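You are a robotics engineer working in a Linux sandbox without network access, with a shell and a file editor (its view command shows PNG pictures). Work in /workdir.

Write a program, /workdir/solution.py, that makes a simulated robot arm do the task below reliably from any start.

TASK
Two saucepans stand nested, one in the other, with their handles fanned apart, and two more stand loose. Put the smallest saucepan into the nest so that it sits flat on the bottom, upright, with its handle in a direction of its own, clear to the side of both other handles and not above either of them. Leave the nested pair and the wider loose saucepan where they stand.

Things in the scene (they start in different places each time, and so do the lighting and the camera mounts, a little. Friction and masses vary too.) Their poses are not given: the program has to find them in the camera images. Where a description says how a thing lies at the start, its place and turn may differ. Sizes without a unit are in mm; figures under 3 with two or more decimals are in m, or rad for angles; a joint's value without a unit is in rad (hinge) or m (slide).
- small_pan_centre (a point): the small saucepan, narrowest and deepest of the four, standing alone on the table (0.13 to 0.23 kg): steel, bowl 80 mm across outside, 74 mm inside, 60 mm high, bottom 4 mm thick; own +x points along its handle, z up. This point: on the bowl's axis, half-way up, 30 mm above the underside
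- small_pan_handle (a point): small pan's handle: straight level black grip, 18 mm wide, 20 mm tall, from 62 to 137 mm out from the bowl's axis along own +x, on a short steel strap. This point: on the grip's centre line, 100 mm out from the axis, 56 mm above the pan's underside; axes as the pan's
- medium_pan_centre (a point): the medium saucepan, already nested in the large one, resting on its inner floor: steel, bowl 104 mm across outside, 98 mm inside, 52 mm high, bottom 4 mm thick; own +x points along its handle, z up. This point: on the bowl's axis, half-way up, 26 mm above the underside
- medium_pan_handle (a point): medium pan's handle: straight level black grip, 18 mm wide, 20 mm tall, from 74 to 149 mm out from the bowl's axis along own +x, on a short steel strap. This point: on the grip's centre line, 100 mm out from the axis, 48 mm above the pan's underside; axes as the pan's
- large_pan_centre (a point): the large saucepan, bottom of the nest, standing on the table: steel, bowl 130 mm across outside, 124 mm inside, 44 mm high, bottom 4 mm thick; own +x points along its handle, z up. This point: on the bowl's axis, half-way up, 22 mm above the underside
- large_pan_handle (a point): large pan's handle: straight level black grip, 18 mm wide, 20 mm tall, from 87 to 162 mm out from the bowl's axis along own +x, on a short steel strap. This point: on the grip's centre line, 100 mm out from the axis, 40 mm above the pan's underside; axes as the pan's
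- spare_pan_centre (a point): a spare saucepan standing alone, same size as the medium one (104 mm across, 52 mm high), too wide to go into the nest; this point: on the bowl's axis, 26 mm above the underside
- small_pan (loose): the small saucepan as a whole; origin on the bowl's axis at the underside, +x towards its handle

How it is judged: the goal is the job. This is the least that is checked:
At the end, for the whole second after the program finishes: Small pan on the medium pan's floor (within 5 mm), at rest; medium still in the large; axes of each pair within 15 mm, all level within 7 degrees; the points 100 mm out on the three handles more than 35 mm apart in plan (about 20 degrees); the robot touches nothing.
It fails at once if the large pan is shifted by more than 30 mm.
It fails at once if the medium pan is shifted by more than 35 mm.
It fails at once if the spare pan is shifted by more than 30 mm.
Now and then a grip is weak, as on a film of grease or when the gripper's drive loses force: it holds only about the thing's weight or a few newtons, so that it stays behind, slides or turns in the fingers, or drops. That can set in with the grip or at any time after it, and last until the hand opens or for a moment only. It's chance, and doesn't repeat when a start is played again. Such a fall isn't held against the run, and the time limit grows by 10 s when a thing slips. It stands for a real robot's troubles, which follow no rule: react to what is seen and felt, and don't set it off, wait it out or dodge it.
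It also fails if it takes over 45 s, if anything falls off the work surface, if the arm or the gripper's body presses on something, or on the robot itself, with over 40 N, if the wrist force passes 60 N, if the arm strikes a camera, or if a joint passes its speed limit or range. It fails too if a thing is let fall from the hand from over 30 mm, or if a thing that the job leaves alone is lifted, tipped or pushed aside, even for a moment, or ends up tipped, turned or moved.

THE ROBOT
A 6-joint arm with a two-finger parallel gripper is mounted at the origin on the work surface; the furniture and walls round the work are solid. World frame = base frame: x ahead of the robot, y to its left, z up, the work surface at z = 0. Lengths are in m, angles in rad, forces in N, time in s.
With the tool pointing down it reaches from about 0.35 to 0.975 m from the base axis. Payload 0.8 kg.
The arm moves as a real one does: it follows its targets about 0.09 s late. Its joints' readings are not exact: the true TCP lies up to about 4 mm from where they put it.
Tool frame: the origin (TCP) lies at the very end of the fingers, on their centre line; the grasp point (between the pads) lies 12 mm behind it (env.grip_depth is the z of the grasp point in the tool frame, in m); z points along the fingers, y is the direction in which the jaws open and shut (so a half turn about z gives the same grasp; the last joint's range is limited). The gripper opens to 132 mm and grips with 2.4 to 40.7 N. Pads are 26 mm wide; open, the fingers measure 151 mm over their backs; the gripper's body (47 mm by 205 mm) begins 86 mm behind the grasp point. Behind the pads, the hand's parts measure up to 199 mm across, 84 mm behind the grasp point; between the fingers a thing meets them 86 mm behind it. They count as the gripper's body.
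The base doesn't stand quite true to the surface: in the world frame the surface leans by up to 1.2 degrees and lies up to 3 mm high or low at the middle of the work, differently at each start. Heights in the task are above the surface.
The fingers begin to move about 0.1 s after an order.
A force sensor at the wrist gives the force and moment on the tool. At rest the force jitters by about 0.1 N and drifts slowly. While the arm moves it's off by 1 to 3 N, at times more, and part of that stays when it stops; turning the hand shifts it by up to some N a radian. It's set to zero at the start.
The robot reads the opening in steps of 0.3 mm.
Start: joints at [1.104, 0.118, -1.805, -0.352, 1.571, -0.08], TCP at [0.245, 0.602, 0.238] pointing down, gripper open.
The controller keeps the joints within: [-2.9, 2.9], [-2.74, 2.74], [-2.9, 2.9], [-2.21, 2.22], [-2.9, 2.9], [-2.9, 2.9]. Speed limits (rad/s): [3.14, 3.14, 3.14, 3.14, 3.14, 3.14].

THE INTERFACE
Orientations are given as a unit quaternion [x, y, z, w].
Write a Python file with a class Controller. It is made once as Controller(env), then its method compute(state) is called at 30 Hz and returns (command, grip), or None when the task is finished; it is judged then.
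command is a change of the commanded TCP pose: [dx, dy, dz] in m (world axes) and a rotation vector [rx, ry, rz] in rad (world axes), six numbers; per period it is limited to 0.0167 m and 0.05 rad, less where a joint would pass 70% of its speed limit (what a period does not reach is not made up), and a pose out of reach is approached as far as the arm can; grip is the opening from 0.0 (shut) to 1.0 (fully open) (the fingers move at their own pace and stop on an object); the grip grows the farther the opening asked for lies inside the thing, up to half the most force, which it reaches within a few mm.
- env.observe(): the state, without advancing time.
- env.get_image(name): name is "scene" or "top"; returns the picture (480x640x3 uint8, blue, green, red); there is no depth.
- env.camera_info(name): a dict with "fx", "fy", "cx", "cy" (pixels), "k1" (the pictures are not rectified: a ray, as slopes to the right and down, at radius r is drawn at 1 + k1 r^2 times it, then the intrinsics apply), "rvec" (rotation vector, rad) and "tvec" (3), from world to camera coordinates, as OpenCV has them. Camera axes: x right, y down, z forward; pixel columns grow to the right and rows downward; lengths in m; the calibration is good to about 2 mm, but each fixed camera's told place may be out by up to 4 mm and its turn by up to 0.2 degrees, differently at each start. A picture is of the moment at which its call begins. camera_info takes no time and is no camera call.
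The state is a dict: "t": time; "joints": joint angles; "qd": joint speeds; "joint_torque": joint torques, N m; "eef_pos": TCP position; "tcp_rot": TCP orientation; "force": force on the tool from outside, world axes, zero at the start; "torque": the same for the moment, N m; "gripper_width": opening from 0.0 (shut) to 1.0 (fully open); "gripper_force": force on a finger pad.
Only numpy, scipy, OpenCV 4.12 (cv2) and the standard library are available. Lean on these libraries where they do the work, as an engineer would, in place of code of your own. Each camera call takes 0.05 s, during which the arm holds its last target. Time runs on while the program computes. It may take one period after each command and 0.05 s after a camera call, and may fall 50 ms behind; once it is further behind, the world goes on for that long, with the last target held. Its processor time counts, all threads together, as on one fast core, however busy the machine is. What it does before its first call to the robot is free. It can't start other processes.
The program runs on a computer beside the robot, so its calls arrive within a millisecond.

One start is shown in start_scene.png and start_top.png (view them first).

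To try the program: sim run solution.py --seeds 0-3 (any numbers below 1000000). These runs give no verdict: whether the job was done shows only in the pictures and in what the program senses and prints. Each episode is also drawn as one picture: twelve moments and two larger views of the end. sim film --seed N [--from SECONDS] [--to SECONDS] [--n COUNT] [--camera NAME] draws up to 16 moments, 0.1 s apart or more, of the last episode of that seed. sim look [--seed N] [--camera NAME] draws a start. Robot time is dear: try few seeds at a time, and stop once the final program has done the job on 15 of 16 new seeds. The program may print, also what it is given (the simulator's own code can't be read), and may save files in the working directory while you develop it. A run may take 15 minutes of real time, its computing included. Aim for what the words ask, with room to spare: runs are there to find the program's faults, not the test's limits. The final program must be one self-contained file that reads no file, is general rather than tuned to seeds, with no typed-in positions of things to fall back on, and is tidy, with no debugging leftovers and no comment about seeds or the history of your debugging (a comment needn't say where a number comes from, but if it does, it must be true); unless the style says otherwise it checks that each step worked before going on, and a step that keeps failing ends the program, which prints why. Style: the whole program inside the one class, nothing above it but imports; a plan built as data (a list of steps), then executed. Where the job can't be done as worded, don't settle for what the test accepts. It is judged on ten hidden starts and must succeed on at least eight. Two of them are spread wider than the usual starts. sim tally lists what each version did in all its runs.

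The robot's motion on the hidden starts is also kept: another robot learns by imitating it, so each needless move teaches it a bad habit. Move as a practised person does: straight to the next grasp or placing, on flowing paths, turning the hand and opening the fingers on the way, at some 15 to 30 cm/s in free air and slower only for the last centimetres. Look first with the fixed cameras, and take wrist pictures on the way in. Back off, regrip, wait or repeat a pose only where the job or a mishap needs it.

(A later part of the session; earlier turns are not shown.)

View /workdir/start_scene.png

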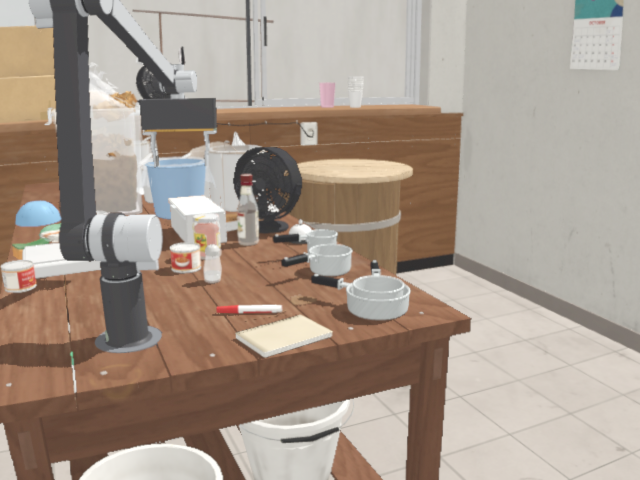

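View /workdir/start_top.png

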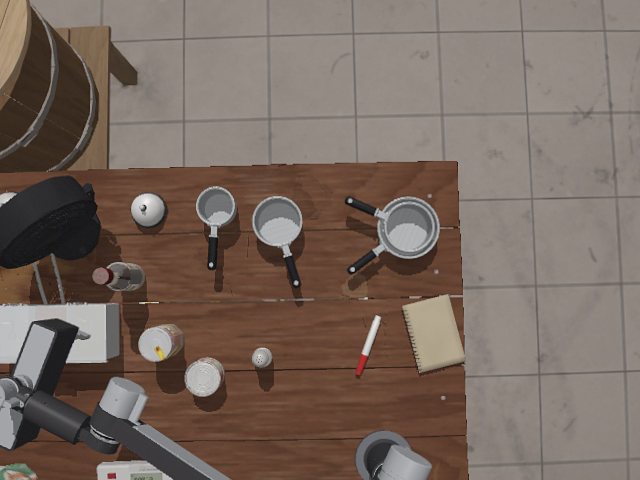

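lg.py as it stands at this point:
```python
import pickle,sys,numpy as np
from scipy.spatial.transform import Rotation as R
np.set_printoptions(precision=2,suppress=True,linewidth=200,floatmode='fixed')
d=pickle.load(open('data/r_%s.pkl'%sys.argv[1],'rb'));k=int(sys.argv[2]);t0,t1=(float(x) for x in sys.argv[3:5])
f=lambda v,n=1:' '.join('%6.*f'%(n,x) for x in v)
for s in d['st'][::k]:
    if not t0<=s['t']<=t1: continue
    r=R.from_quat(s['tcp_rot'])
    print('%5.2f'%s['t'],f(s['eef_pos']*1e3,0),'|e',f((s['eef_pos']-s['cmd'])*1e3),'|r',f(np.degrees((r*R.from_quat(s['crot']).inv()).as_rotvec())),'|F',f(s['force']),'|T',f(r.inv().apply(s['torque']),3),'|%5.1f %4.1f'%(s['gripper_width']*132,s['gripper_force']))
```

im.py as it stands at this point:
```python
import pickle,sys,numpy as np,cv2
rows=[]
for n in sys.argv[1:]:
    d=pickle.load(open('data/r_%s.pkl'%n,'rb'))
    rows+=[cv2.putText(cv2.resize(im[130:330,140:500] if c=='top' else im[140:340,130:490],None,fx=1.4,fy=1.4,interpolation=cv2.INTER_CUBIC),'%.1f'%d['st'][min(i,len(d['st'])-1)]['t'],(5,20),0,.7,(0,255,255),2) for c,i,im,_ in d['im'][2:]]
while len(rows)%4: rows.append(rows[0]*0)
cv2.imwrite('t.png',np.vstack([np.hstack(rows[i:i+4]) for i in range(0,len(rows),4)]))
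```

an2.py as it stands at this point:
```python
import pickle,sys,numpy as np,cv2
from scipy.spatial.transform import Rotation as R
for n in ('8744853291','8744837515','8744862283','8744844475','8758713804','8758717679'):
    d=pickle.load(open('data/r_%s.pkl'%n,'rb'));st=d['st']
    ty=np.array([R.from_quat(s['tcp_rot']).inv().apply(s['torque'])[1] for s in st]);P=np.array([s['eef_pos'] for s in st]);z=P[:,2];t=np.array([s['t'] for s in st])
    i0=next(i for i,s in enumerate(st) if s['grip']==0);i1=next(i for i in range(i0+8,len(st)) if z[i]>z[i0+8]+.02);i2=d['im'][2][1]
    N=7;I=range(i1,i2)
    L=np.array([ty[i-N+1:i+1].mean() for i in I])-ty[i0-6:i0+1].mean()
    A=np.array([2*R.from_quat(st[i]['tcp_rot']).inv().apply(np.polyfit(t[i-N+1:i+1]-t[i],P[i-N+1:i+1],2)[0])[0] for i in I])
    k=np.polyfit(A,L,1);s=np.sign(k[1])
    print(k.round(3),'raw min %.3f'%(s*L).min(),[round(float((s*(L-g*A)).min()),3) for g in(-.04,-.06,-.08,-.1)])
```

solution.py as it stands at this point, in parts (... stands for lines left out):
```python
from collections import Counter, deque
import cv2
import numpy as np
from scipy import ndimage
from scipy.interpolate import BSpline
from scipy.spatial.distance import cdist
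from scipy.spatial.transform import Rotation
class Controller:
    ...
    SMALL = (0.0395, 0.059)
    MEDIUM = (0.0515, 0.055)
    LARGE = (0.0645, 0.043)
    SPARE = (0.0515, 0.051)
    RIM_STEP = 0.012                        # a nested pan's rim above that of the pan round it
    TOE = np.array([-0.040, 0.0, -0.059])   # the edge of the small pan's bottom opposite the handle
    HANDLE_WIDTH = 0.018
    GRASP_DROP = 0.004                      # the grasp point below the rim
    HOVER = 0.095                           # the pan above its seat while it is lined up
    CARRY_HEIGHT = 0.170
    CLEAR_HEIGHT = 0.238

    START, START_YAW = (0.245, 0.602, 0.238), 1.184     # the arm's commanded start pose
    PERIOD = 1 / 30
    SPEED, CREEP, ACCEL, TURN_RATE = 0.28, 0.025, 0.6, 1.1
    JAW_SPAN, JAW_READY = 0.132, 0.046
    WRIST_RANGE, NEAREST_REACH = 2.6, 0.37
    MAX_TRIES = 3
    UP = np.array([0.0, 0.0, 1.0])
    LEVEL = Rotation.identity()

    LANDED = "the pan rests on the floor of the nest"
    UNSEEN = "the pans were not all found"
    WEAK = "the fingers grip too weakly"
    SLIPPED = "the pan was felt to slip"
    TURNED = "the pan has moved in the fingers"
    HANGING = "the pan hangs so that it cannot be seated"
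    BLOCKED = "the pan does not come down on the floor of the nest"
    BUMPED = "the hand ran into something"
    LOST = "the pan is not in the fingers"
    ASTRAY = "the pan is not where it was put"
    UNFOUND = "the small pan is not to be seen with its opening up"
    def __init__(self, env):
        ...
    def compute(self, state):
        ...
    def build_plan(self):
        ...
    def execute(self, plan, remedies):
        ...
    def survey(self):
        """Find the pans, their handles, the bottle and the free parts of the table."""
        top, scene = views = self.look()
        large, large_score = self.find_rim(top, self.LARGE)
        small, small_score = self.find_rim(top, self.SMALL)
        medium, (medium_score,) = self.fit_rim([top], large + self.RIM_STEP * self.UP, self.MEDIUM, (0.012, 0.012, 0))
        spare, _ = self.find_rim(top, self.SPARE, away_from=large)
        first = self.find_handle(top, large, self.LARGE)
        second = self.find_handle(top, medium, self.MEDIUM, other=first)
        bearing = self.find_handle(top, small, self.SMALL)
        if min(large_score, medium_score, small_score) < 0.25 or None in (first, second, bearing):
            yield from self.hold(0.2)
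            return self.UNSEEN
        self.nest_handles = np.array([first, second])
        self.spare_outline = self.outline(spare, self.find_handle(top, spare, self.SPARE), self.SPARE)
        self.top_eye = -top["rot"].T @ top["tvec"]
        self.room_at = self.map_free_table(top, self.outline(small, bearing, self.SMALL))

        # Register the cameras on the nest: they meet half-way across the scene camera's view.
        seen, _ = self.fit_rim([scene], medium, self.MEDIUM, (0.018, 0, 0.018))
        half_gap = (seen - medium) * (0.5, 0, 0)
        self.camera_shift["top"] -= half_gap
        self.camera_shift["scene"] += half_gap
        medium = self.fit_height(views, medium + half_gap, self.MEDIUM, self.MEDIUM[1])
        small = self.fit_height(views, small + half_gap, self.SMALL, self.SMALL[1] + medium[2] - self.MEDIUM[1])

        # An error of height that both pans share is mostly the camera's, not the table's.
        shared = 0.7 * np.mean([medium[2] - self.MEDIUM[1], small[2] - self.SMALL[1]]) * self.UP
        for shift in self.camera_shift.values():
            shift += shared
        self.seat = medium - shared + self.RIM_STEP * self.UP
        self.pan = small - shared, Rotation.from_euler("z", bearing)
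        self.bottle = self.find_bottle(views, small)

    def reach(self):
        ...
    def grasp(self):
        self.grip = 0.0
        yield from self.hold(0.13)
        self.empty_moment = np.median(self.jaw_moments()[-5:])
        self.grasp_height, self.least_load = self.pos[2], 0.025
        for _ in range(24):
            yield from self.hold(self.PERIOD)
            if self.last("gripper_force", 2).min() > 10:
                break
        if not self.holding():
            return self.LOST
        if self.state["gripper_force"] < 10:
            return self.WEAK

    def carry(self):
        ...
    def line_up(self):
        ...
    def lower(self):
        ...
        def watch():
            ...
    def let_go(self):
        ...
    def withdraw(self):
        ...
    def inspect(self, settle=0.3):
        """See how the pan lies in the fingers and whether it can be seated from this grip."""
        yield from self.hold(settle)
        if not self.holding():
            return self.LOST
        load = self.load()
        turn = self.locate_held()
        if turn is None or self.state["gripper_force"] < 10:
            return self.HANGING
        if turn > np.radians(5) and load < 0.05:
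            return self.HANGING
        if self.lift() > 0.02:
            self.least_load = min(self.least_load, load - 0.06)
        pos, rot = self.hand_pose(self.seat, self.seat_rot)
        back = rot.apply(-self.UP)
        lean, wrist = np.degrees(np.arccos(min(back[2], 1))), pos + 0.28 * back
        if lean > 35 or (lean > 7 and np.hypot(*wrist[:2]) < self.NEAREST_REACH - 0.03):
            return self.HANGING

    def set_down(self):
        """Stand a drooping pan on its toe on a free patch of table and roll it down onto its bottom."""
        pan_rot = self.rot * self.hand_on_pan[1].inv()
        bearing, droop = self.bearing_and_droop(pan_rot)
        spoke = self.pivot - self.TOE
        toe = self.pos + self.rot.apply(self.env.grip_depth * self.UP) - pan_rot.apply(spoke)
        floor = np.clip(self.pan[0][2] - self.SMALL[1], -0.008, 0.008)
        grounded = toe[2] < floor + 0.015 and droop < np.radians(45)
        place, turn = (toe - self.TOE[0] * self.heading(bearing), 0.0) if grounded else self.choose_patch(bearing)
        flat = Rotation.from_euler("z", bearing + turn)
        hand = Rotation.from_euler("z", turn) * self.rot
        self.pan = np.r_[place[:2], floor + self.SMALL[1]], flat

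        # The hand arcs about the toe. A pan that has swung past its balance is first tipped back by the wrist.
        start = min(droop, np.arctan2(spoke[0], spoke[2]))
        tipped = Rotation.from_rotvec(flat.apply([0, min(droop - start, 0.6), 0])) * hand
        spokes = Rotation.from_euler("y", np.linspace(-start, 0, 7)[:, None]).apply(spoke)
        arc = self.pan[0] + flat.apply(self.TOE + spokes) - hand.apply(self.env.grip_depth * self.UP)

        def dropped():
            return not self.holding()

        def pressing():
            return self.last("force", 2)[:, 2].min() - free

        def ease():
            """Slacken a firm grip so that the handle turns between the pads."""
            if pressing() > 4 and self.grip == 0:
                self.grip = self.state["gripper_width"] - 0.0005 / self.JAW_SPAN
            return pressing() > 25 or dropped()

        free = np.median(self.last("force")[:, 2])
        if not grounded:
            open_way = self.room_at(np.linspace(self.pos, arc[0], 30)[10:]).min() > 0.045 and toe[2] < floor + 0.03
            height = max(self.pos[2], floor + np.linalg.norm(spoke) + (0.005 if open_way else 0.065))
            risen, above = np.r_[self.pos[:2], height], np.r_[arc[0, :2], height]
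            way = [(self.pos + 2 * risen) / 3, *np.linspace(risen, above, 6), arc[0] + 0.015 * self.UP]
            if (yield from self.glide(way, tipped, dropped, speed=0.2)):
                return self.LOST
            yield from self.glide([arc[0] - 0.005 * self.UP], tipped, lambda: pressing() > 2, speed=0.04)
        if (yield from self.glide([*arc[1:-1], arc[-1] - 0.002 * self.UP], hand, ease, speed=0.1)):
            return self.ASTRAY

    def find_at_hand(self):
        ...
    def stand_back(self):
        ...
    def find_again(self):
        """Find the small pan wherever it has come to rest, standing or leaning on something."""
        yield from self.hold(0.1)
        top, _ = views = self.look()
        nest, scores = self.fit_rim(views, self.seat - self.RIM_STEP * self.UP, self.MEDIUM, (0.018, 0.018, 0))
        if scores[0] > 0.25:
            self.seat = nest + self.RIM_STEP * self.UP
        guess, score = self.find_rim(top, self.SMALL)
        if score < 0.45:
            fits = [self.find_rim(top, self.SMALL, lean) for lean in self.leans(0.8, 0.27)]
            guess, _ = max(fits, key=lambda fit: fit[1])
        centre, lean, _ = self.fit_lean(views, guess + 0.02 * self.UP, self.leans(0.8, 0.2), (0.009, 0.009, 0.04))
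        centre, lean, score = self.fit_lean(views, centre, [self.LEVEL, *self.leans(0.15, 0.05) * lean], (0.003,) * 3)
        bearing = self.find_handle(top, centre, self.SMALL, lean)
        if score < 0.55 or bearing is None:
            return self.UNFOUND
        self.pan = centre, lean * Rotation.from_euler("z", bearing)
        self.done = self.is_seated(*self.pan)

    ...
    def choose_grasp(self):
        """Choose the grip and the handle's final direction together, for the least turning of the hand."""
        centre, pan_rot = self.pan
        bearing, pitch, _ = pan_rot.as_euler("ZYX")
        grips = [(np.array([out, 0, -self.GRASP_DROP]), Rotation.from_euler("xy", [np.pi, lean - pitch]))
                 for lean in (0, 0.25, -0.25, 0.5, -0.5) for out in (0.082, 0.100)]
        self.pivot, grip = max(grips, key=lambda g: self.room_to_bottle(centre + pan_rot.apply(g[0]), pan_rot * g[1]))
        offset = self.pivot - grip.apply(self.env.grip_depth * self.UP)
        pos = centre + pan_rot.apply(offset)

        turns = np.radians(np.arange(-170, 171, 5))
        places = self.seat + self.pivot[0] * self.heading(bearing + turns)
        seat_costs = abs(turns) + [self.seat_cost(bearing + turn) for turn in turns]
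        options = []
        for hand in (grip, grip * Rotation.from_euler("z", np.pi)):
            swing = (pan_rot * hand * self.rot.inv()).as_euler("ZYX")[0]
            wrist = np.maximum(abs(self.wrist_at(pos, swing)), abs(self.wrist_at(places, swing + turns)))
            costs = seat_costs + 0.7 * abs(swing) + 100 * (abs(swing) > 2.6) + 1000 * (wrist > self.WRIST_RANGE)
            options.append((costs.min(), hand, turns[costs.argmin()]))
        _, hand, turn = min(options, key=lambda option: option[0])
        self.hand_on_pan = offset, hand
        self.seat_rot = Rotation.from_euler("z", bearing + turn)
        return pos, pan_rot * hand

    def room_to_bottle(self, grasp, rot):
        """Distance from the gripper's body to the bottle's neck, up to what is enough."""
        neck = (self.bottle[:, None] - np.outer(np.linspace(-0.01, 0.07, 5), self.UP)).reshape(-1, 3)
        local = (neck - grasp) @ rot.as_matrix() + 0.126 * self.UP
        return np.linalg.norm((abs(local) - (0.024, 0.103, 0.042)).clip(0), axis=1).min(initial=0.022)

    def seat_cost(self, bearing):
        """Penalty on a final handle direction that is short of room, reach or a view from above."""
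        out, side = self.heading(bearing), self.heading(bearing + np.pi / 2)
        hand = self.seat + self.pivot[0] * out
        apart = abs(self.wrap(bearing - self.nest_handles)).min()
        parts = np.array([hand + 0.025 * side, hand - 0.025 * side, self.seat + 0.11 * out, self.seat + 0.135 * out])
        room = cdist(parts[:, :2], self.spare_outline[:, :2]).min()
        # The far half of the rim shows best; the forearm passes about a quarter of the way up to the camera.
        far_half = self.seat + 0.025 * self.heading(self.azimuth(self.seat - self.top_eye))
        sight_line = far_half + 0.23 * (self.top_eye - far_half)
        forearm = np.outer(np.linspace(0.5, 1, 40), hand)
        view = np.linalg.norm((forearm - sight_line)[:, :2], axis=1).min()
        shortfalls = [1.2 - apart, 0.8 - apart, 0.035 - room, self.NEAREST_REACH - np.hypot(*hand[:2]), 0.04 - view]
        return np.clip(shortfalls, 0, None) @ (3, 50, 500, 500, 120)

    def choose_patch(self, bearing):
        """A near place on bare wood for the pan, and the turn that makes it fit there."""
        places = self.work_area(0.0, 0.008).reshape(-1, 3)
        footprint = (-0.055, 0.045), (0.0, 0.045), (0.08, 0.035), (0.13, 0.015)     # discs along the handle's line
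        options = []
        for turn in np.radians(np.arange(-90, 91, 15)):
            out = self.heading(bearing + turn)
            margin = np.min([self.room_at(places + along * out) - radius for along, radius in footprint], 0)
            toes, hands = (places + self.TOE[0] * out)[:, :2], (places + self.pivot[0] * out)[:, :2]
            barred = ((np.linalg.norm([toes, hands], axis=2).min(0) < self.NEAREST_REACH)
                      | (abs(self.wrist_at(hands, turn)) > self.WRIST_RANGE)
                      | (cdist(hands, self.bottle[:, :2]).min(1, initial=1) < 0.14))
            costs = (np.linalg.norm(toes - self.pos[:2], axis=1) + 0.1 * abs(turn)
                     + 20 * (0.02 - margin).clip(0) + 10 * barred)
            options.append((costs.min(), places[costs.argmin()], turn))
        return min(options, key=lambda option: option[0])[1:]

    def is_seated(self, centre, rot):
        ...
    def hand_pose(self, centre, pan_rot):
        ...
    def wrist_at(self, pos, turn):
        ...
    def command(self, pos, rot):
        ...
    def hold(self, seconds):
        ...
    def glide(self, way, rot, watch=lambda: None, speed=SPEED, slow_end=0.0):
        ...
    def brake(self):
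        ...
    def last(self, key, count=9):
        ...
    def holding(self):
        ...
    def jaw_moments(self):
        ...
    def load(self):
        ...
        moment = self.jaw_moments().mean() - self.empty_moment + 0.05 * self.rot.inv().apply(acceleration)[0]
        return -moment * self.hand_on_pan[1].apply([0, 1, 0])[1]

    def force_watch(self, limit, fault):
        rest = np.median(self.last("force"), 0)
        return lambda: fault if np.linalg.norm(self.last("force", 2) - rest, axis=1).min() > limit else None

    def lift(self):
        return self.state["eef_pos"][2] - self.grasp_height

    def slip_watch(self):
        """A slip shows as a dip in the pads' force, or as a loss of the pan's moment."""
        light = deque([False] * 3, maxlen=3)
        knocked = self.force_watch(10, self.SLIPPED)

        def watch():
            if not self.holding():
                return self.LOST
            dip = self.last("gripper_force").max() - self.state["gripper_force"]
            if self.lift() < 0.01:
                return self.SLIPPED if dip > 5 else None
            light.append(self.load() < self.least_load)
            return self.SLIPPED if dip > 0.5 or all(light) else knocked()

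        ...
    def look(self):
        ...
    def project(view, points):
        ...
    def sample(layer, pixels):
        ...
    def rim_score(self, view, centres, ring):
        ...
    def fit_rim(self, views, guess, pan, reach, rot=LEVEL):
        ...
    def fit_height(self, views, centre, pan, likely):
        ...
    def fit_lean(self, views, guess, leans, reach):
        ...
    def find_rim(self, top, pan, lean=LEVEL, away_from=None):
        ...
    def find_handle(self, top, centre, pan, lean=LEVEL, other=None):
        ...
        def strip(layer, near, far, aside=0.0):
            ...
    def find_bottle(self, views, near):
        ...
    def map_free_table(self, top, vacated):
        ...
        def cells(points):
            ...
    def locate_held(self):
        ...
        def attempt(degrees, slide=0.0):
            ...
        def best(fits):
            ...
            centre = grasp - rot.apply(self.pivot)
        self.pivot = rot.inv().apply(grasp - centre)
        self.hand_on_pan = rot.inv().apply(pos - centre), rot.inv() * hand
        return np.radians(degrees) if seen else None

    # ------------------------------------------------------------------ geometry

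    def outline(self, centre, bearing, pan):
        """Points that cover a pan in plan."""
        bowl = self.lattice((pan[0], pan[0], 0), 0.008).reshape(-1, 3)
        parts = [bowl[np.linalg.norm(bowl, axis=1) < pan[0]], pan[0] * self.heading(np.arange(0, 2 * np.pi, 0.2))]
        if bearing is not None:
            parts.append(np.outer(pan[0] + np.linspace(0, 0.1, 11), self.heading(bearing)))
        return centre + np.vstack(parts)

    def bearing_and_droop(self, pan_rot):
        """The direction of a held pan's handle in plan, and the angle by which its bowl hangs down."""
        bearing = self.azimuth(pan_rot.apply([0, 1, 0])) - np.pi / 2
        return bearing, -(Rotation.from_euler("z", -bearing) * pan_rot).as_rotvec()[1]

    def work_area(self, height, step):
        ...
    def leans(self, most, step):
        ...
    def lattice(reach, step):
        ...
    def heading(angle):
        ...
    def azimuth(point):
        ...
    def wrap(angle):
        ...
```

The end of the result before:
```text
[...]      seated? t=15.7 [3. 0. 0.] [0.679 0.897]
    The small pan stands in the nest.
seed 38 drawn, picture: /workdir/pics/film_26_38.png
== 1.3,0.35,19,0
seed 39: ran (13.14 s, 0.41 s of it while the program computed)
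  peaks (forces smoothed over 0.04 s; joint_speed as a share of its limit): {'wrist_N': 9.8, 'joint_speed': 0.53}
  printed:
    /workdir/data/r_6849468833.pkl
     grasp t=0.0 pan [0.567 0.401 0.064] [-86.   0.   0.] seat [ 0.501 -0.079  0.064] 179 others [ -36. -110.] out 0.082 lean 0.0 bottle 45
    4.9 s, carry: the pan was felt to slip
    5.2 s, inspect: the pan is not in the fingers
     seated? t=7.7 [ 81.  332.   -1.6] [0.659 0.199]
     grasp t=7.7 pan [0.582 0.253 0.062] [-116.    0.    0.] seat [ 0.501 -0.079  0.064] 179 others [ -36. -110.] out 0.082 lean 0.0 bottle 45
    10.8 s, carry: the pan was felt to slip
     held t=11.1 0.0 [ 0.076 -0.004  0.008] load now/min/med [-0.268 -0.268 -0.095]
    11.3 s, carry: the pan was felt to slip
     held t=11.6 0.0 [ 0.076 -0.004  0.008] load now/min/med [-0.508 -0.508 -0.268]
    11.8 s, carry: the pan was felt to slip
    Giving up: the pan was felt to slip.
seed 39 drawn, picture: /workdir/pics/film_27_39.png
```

```bash
cd /workdir; python3 lg.py 6849468833 3 9.8 12; echo; python3 lg.py 6810619870 3 6.8 10.6; echo;  python3 lg.py 6810620252 1 3.3 4.0; python3 im.py 6810619870 6810619801 6849468833
```

View /workdir/t.png

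```text
 9.81    550    187    161 |e    4.2    7.7   40.0 |r    0.7   -0.8    0.5 |F    0.2    1.4    1.4 |T  0.003 -0.014  0.000 | 46.0  0.0
 9.91    551    187    133 |e    4.7    7.7   38.5 |r    0.7   -0.7    0.5 |F    0.0    0.4   -1.1 |T -0.004 -0.015  0.002 | 46.0  0.0
10.01    550    187    106 |e    4.1    7.6   32.0 |r    0.6   -0.5    0.5 |F    0.3   -0.4   -0.9 |T  0.012 -0.015  0.004 | 46.0  0.0
10.11    550    187     84 |e    4.1    7.6   24.8 |r    0.6   -0.5    0.5 |F    1.3    0.8    0.2 |T  0.002 -0.013  0.002 | 46.0  0.0
10.21    550    187     68 |e    4.3    7.6   17.8 |r    0.6   -0.5    0.5 |F    0.8    0.4   -1.0 |T -0.008 -0.016  0.007 | 46.0  0.0
10.31    550    186     58 |e    4.1    7.2   10.9 |r    0.5   -0.5    0.5 |F    0.3    0.5   -1.3 |T -0.019 -0.009  0.005 | 46.0  0.0
10.41    553    186     57 |e    6.8    7.2   10.0 |r    0.5   -1.1    0.4 |F   -2.5   -0.1    7.7 |T  0.192 -0.200  0.055 | 46.0  4.0
10.51    553    186     56 |e    7.2    7.1    9.9 |r    0.4   -1.3    0.4 |F   -2.2    0.2    7.8 |T  0.227 -0.230  0.030 | 46.0  3.8
10.61    555    182     56 |e    8.7    2.7    9.8 |r   -0.5   -1.5    0.7 |F   -0.3    0.5    6.8 |T -0.195 -0.187  0.001 | 33.3  4.2
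10.71    555    185     57 |e    8.7    5.6    9.2 |r    0.5   -1.4   -0.0 |F   -0.3    1.1    9.1 |T  0.055 -0.113  0.154 | 18.0 24.5
10.81    555    185     57 |e    8.5    5.6    9.2 |r    0.2   -1.5    0.9 |F    0.1    0.7    7.1 |T -0.146  0.081  0.010 | 18.0 22.9
10.91    555    185     57 |e    8.5    5.6    9.2 |r    0.3   -1.5    0.9 |F    0.4    0.8    7.4 |T -0.188  0.108  0.005 | 18.0 23.2
11.01    555    185     57 |e    8.5    5.6    9.2 |r    0.3   -1.4    0.9 |F   -0.1    0.6    7.5 |T -0.072  0.031  0.003 | 18.0 23.4
11.21    555    185     57 |e    8.4    5.6    8.2 |r    0.3   -1.4    0.9 |F   -0.0    0.5    7.3 |T -0.126  0.073  0.002 | 18.0 23.3
11.31    554    185     57 |e    8.4    5.6    7.1 |r    0.3   -1.4    0.9 |F    1.2    0.8    7.2 |T -0.311  0.217  0.007 | 18.0 23.0
11.41    554    185     57 |e    8.4    5.6    7.2 |r    0.3   -1.4    0.8 |F    1.8    0.9    7.1 |T -0.433  0.303  0.006 | 18.0 22.7
11.51    554    185     57 |e    8.4    5.6    7.2 |r    0.3   -1.4    0.8 |F    1.9    0.9    7.0 |T -0.457  0.320  0.005 | 18.0 22.7
11.61    554    185     57 |e    8.4    5.6    6.8 |r    0.3   -1.4    0.8 |F    1.8    0.9    7.0 |T -0.458  0.324  0.009 | 18.0 22.7
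11.81    554    185     57 |e    8.3    5.6    5.1 |r    0.3   -1.3    0.8 |F    2.6    1.3    6.1 |T -0.572  0.417  0.012 | 18.0 22.3

 6.82    407    142    132 |e    1.1   -0.0    4.7 |r    0.0   -0.2   -0.0 |F   -0.6   -0.4   -1.8 |T  0.046 -0.032  0.008 | 18.0  1.9
 6.92    408    142    130 |e    1.4   -0.1    6.4 |r   -0.0   -0.2   -0.0 |F    0.1   -0.2   -1.9 |T  0.014 -0.050  0.001 | 18.0  1.9
 7.02    407    142    126 |e    0.8    0.2    5.8 |r    0.1   -0.1   -0.0 |F   -1.9   -1.5    2.3 |T  0.295 -0.033  0.004 | 18.0  2.5
 7.12    409    142    126 |e    2.9    1.8    2.3 |r    0.1   -0.5   -0.3 |F   -0.8   -0.2    1.7 |T  0.230 -0.054  0.037 | 18.0  4.3
 7.22    409    143    126 |e    1.9    6.4    4.1 |r    0.2   -0.4   -0.1 |F   -0.9   -0.3    3.9 |T  0.134 -0.039  0.019 | 18.0  3.1
 7.32    409    143    126 |e    0.9   14.8    7.4 |r    0.4   -0.4    0.4 |F   -1.2   -0.1    6.8 |T  0.255 -0.041  0.031 | 18.0  4.9
 7.42    411    141    125 |e    1.4   22.4   10.9 |r    1.9   -0.5    0.4 |F   -2.7    2.2   11.5 |T  0.853  0.497  0.062 | 18.2 12.6
 7.52    414    136    126 |e    3.3   26.8   14.4 |r    2.8   -0.9    0.5 |F   -3.3    1.7   14.5 |T  1.081  0.852  0.067 | 18.2 16.3
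 7.62    417    129    125 |e    4.6   28.6   17.5 |r    3.2   -1.3    0.5 |F   -4.9    2.5   14.9 |T  1.248  1.036  0.056 | 18.5 20.6
 7.72    420    115    124 |e    5.9   24.4   19.9 |r    2.4   -1.8    0.6 |F   -4.7   -1.0   16.8 |T  1.474  0.640 -0.000 | 18.8 20.9
 7.82    423    102    122 |e    8.1   20.5   21.9 |r    1.6   -2.2    1.2 |F   -3.9   -3.0   16.3 |T  1.441  0.383 -0.063 | 18.8 20.8
 7.92    425     86    118 |e    9.2   13.5   22.3 |r    0.6   -2.2    0.9 |F   -2.1   -1.7   14.5 |T  0.909  0.070 -0.114 | 18.5 16.3
 8.02    420     68    100 |e    2.5    2.8   10.4 |r   -0.9   -0.5   -0.6 |F    4.8   -5.6   -0.2 |T -0.259 -0.416  0.055 | 18.2  6.1
 8.12    415     71     90 |e   -3.7   14.0    6.1 |r    0.4    0.3    0.6 |F    0.4    1.2    0.5 |T  0.148 -0.020  0.002 | 18.0  1.6
 8.22    417     62     84 |e   -2.8   12.1    6.8 |r    0.3    0.2    0.1 |F   -1.2   -0.3   -0.8 |T  0.030 -0.019  0.028 | 18.0  1.7
 8.32    419     52     78 |e   -1.7    9.4    7.8 |r    0.5    0.1    0.4 |F   -1.6   -0.6   -0.6 |T  0.142  0.076 -0.044 | 18.0  2.7
 8.42    420     43     71 |e   -1.1    5.8    8.6 |r    0.2    0.1    0.0 |F   -2.5   -1.7   -0.4 |T  0.057  0.010 -0.016 | 18.0  2.0
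 8.52    421     35     63 |e   -0.6    3.9    9.6 |r    0.1    0.0   -0.2 |F   -0.5   -2.0   -1.2 |T  0.051 -0.023 -0.007 | 18.0  2.0
 8.62    422     30     55 |e   -0.4    3.5   10.0 |r    0.0    0.0   -0.1 |F   -0.2    0.9   -0.6 |T  0.067 -0.022 -0.003 | 18.0  1.9
 8.72    423     25     47 |e   -0.3    2.6    8.5 |r    0.0    0.0   -0.1 |F   -1.3   -0.8   -1.6 |T  0.053 -0.015 -0.007 | 18.0  2.0
 8.82    424     20     40 |e    0.7   -1.4    5.0 |r   -0.4   -0.1   -0.1 |F   -0.0   -0.9    1.1 |T  0.130 -0.001 -0.019 | 18.0  1.8
 8.92    425     17     37 |e    1.0   -3.9    2.0 |r   -0.7   -0.1   -0.1 |F   -0.4   -2.0    1.4 |T  0.068 -0.146 -0.019 | 18.0  1.9
 9.02    425     18     36 |e    1.2   -3.1    1.4 |r   -0.5   -0.1   -0.1 |F   -0.1   -2.0    1.4 |T  0.036 -0.172  0.003 | 18.0  1.9
 9.12    424     21     35 |e    0.0    0.0    0.2 |r    0.2    0.0   -0.1 |F    0.2   -0.2   -0.6 |T  0.039 -0.025  0.013 | 24.8  0.0
 9.22    423     21     35 |e   -0.1   -0.2    0.1 |r    0.2    0.0   -0.1 |F   -0.5   -1.0   -0.1 |T  0.032 -0.032  0.011 | 41.5  0.0
 9.32    423     20     35 |e   -0.4   -1.1   -0.0 |r   -0.0    0.1   -0.1 |F   -0.6   -1.1   -0.4 |T  0.033 -0.052  0.003 | 45.5  0.0
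 9.52    423     20     35 |e   -0.4   -2.1   -1.3 |r   -0.0    0.1   -0.0 |F   -0.4   -0.5   -0.7 |T  0.043 -0.045  0.010 | 46.0  0.0
 9.62    423     22     35 |e   -0.6   -5.4   -5.2 |r   -0.0    0.1   -0.1 |F    0.5   -1.8   -0.9 |T  0.002 -0.060  0.012 | 46.0  0.0
 9.72    420     26     36 |e   -3.6   -5.0   -8.2 |r    0.0    0.6   -0.0 |F   -0.6   -0.2   -0.8 |T  0.043 -0.031  0.001 | 46.0  0.0
 9.82    420     31     39 |e   -3.8   -1.5   -5.3 |r    0.0    0.5    0.0 |F   -0.4   -1.1   -0.9 |T  0.019 -0.033  0.008 | 46.0  0.0
 9.92    420     33     41 |e   -3.7    0.9   -3.4 |r    0.0    0.4    0.1 |F    0.1   -0.8   -0.9 |T  0.034 -0.038  0.021 | 46.0  0.0
10.02    422     33     43 |e   -2.1    0.8   -1.7 |r   -0.0    0.2    0.1 |F   -0.1   -0.9   -0.5 |T  0.032 -0.058  0.013 | 43.6  0.0
10.12    422     33     44 |e   -1.2    0.2   -0.9 |r   -0.0    0.2    0.0 |F    0.1   -0.8   -0.7 |T  0.020 -0.048  0.016 | 27.0  0.0
10.22    423     32     44 |e   -0.8   -0.1   -0.9 |r   -0.1    0.1   -0.2 |F    0.2   -0.7   -1.1 |T  0.001 -0.075  0.018 | 18.0 20.3
10.32    423     32     44 |e   -1.2   -0.1   -4.1 |r   -0.1    0.2   -0.3 |F    0.3   -0.4   -2.1 |T -0.010 -0.092  0.016 | 18.0 20.3
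10.42    422     33     47 |e   -1.9    0.3  -10.6 |r    0.0    0.3   -0.4 |F   -0.4   -0.1   -2.5 |T  0.023 -0.048  0.018 | 18.0 20.4
10.52    422     33     55 |e   -1.7    0.6  -17.3 |r    0.1    0.3   -0.4 |F    0.5    0.4   -2.1 |T  0.034 -0.035  0.030 | 18.0 20.4

 3.30    401    240     47 |e    0.8    0.2   -2.2 |r   -0.4   -0.3    0.1 |F   -0.6   -0.5   -0.5 |T -0.029  0.022 -0.006 | 18.0 20.2
 3.33    401    240     47 |e    0.7    0.2   -4.5 |r   -0.4   -0.3    0.0 |F   -0.4    0.0   -0.5 |T -0.014  0.091  0.016 | 18.0 20.2
 3.37    401    240     47 |e    0.5    0.2   -7.4 |r   -0.3   -0.2    0.0 |F    0.2    0.3   -0.7 |T  0.027  0.208  0.016 | 18.0 20.2
 3.40    400    239     48 |e   -0.5   -0.0  -10.8 |r   -0.2    0.1    0.0 |F   -0.1    0.6   -1.3 |T  0.023  0.169  0.004 | 18.0 20.2
 3.43    398    239     48 |e   -2.2   -0.5  -14.7 |r   -0.1    0.4    0.0 |F   -0.3   -0.1   -1.5 |T  0.015  0.150  0.003 | 18.0 20.2
 3.47    397    238     49 |e   -3.7   -1.4  -18.5 |r   -0.2    0.7    0.1 |F   -0.5   -0.3   -3.1 |T -0.039 -0.013 -0.002 | 18.0 20.2
 3.50    395    237     51 |e   -5.6   -2.3  -22.6 |r   -0.2    1.0    0.3 |F   -0.9   -0.8   -3.3 |T -0.075 -0.137  0.002 | 18.0 20.3
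 3.53    393    237     53 |e   -7.6   -2.9  -26.8 |r   -0.1    1.3    0.3 |F   -0.6   -0.6   -3.5 |T -0.022 -0.196 -0.009 | 18.0 20.3
 3.57    391    235     56 |e   -9.1   -4.1  -30.7 |r   -0.3    1.5    0.4 |F   -1.3    0.0   -4.0 |T -0.063 -0.193 -0.006 | 18.0 20.3
 3.60    391    235     60 |e   -9.9   -4.8  -33.5 |r   -0.4    1.6    0.3 |F   -1.6   -0.9   -3.6 |T -0.110 -0.219  0.002 | 18.0 20.3
 3.63    390    235     66 |e  -10.2   -4.6  -33.2 |r   -0.4    1.7   -0.1 |F   -0.4   -0.5   -3.4 |T -0.069 -0.178 -0.004 | 18.0 20.3
 3.67    391    235     72 |e   -9.9   -4.2  -30.2 |r   -0.3    1.6   -0.3 |F   -1.9    0.5   -3.1 |T -0.062 -0.210  0.016 | 18.0 20.3
 3.70    392    236     80 |e   -8.9   -3.8  -24.8 |r   -0.3    1.4   -0.1 |F   -0.8   -1.2   -1.4 |T -0.083 -0.170 -0.004 | 18.0 20.3
 3.73    393    237     86 |e   -7.5   -2.9  -18.0 |r   -0.2    1.2   -0.2 |F   -0.3   -2.1   -2.1 |T -0.085 -0.138  0.015 | 18.0 20.3
 3.77    394    238     92 |e   -6.3   -1.8  -12.4 |r   -0.1    0.9   -0.1 |F   -1.4   -0.9   -1.3 |T -0.059 -0.074 -0.004 | 18.0 20.3
 3.80    395    239     96 |e   -5.6   -0.7   -8.6 |r    0.0    0.7    0.0 |F   -1.1   -0.7   -1.5 |T -0.041 -0.058 -0.009 | 18.0 20.3
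 3.83    395    240     97 |e   -5.7    0.1   -7.0 |r    0.0    0.7    0.1 |F   -0.5    0.0   -1.5 |T -0.045 -0.072 -0.001 | 18.0 20.3
 3.87    394    240     98 |e   -6.7    0.6   -6.8 |r   -0.0    0.9    0.2 |F   -0.2   -0.1   -2.0 |T -0.047 -0.124 -0.004 | 18.0 20.3
 3.90    393    240     97 |e   -7.9    0.9   -7.3 |r   -0.1    1.0    0.3 |F   -1.4   -0.3   -2.9 |T -0.049 -0.179  0.008 | 18.0 20.3
 3.93    392    241     97 |e   -8.6    1.2   -7.6 |r    0.0    1.2    0.3 |F   -0.7    0.1   -3.1 |T  0.022 -0.262 -0.002 | 18.0 20.3
 3.97    392    240     97 |e   -8.0    0.5   -7.5 |r   -0.1    1.1    0.7 |F   -0.8   -0.4   -2.2 |T -0.018 -0.215 -0.001 | 18.0 20.3
 4.00    394    239     98 |e   -6.7   -0.4   -6.6 |r   -0.4    0.8    0.8 |F   -1.1   -1.7   -2.1 |T -0.100 -0.167  0.004 | 18.0 20.3
```

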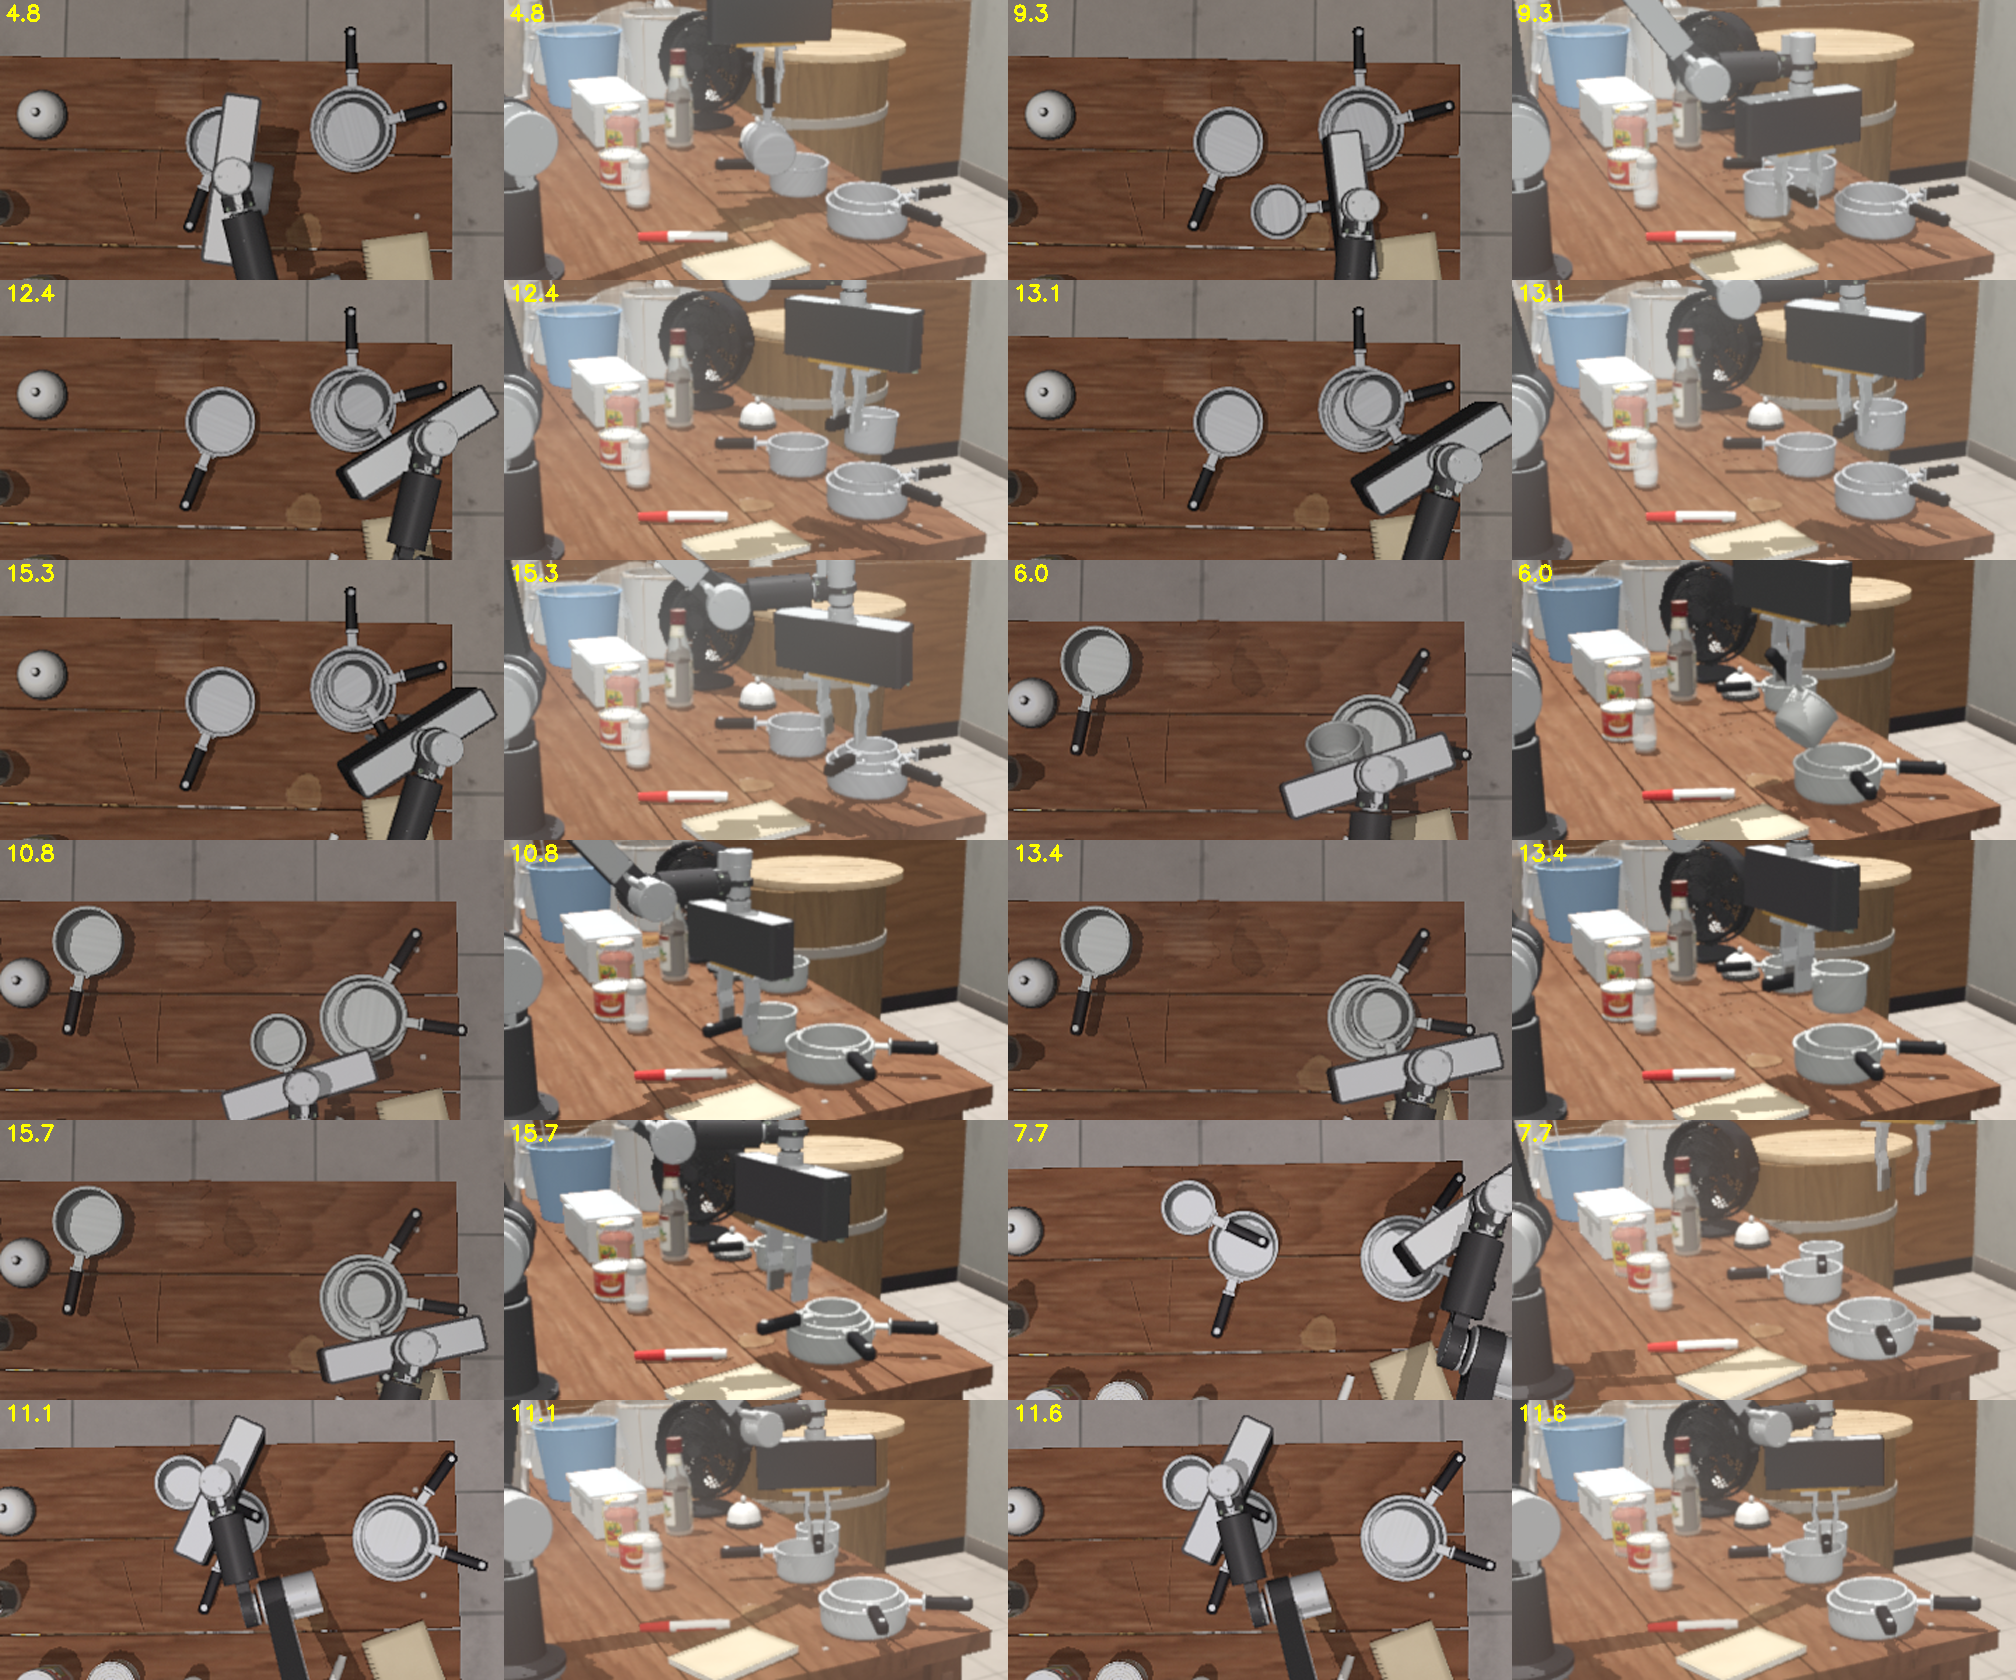

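```bash
cd /workdir; python3 - <<'E'
s=open('solution.py').read()
def rep(a,b):
    global s
    assert s.count(a)==1,a
    s=s.replace(a,b)
a=s.index("    def outline(self");b=s.index("    def bearing_and_droop")
s=s[:a]+'''    def outline(self, centre, pan, *bearings):
        """Points along a pan's rim and along those of the handles that were found."""
        rim = pan[0] * self.heading(np.arange(0, 2 * np.pi, 0.1))
        handles = [np.outer(pan[0] + np.linspace(0, 0.1, 21), self.heading(b)) for b in bearings if b is not None]
        return centre + np.vstack([rim, *handles])

'''+s[b:]
rep("self.outline(spare, self.find_handle(top, spare, self.SPARE), self.SPARE)","self.outline(spare, self.SPARE, self.find_handle(top, spare, self.SPARE))")
rep("self.map_free_table(top, self.outline(small, bearing, self.SMALL))","self.map_free_table(top, np.vstack(np.linspace(small, self.outline(small, self.SMALL, bearing), 6)))")
rep('''        self.room_at = self.map_free_table(top, np.vstack(np.linspace(small, self.outline(small, self.SMALL, bearing), 6)))
''','''        vacated = np.vstack(np.linspace(small, self.outline(small, self.SMALL, bearing), 6))
        self.room_at = self.map_free_table(top, vacated)
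''')
rep('''for out in (0.082, 0.100)]''','''for out in (0.082, 0.094, 0.106, 0.118)]''')
rep("key=lambda g: self.room_to_bottle(centre","key=lambda g: self.room_for_hand(centre")
a=s.index("    def room_to_bottle(self");b=s.index("    def seat_cost")
s=s[:a]+'''    def room_for_hand(self, grasp, rot):
        """Room between the gripper's body and the bottle plus that between the fingers and the other pans,
        each counted up to what is enough."""
        neck = (self.bottle[:, None] - np.outer(np.linspace(-0.01, 0.07, 5), self.UP)).reshape(-1, 3)
        from_body = (neck - grasp) @ rot.as_matrix() + 0.126 * self.UP
        body_room = np.linalg.norm((abs(from_body) - (0.024, 0.103, 0.042)).clip(0), axis=1).min(initial=0.022)
        fingers = grasp + rot.apply(self.lattice((0.012, 0.03, 0), 0.006).reshape(-1, 3))
        pans = np.vstack([self.spare_outline, self.outline(self.seat, self.LARGE, *self.nest_handles)])
        return body_room + cdist(fingers[:, :2], pans[:, :2]).min(initial=0.012)

'''+s[b:]
rep('''            self.seat = nest + self.RIM_STEP * self.UP
''','''            self.seat = nest + self.RIM_STEP * self.UP
        spare, score = self.find_rim(top, self.SPARE, away_from=nest)
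        if score > 0.25:
            self.spare_outline = self.outline(spare, self.SPARE, self.find_handle(top, spare, self.SPARE))
''')
rep('''        self.grasp_height, self.least_load = self.pos[2], 0.025
''','''        self.grasp_height, self.least_load = self.state["eef_pos"][2], 0.025
''')
rep('''    def lift(self):
        return self.state["eef_pos"][2] - self.grasp_height
''','''    def airborne(self, count):
        """Whether the pan has been off its support for so many periods."""
        return self.last("eef_pos", count)[:, 2].min() > self.grasp_height + 0.002
''')
rep('''            if self.lift() < 0.01:
''','''            if not self.airborne(3):
''')
rep('''dip = self.last("gripper_force").max() - ''','''dip = np.median(self.last("gripper_force", 5)) - ''')
rep("light.append(self.load() < self.least_load)","light.append(self.airborne(8) and self.load() < self.least_load)")
rep("if self.lift() > 0.02:","if self.airborne(8):")
rep("return self.SLIPPED if dip > 5 else None",'return self.SLIPPED if self.state["gripper_force"] < 10 else None')
rep("A pan that has swung past its balance is first","A pan that hangs near its balance is first")
rep("[0, min(droop - start, 0.6), 0]","[0, np.clip(droop - 0.75, 0, 0.6), 0]")
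rep("footprint = (-0.055, 0.045), (0.0, 0.045), (0.08, 0.035), (0.13, 0.015)     # discs along the handle's line","discs = (-0.08, 0.045), (-0.04, 0.045), (0.0, 0.045), (0.08, 0.035), (0.13, 0.015)  # what it sweeps")
rep("in footprint]","in discs]")
rep("MAX_TRIES = 3","MAX_TRIES = 4")
open('solution.py','w').write(s)
E
cat > an2.py <<'E'
import pickle,sys,numpy as np,glob
from scipy.spatial.transform import Rotation as R
for f in sorted(glob.glob('data/r_62*')+glob.glob('data/r_87*')+['data/r_6810620252.pkl','data/r_6810619870.pkl']+sys.argv[1:]):
    d=pickle.load(open(f,'rb'));st=d['st'];Q=R.from_quat([s['tcp_rot'] for s in st]).inv()
    ty=Q.apply([s['torque'] for s in st])[:,1]+.85*Q.apply([0,0,1])[:,0];P=np.array([s['eef_pos'] for s in st]);z=P[:,2];t=np.array([s['t'] for s in st])
    i0=[i for i in range(1,len(st)) if st[i]['grip']==0 and st[i-1]['grip']>.3][-1];i1=next(i for i in range(i0+8,len(st)) if z[i]>z[i0+4]+.002)+7;i2=next(i for _,i,_,_ in d['im'] if i>i1)
    N=9;I=range(i1,i2-3)
    L=np.array([ty[i-N+1:i+1].mean() for i in I])-np.median(ty[i0:i0+5])
    A=np.array([2*Q[i].apply(np.polyfit(t[i-N+1:i+1]-t[i],P[i-N+1:i+1],2)[0])[0] for i in I])
    k=np.polyfit(A,L,1);s=np.sign(k[1]);m3=lambda x:np.max([x[2:],x[1:-1],x[:-2]],0).min()
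    print(f[7:-4],k.round(3),[round(float(m3(s*(L+g*A))),3) for g in(.03,.05,.07,.09)])
E
python3 an2.py
```

```text
6218964939 [-0.074  0.105] [0.091, 0.09, 0.086, 0.074]
6218964976 [-0.096  0.173] [0.14, 0.146, 0.153, 0.159]
6218966108 [-0.074  0.123] [0.071, 0.077, 0.079, 0.08]
6218966770 [-0.068  0.12 ] [0.088, 0.095, 0.097, 0.096]
6230139788 [-0.053  0.163] [0.14, 0.144, 0.151, 0.148]
6230458196 [-0.076 -0.121] [0.068, 0.074, 0.087, 0.097]
6230889625 [-0.057  0.096] [0.074, 0.086, 0.085, 0.078]
6237108765 [-0.082 -0.139] [0.077, 0.083, 0.094, 0.096]
6810619870 [-0.052 -0.114] [0.089, 0.085, 0.084, 0.085]
6810620252 [-0.058 -0.126] [0.117, 0.118, 0.12, 0.118]
8744837515 [-0.085  0.147] [0.1, 0.111, 0.124, 0.131]
8744844475 [-0.079 -0.137] [0.081, 0.098, 0.112, 0.108]
8744853291 [-0.041  0.1  ] [0.08, 0.078, 0.071, 0.053]
8744862283 [-0.064  0.113] [0.086, 0.086, 0.088, 0.099]
8758713804 [-0.097  0.128] [0.09, 0.096, 0.104, 0.106]
8758717679 [-0.067  0.106] [0.091, 0.09, 0.085, 0.073]
```

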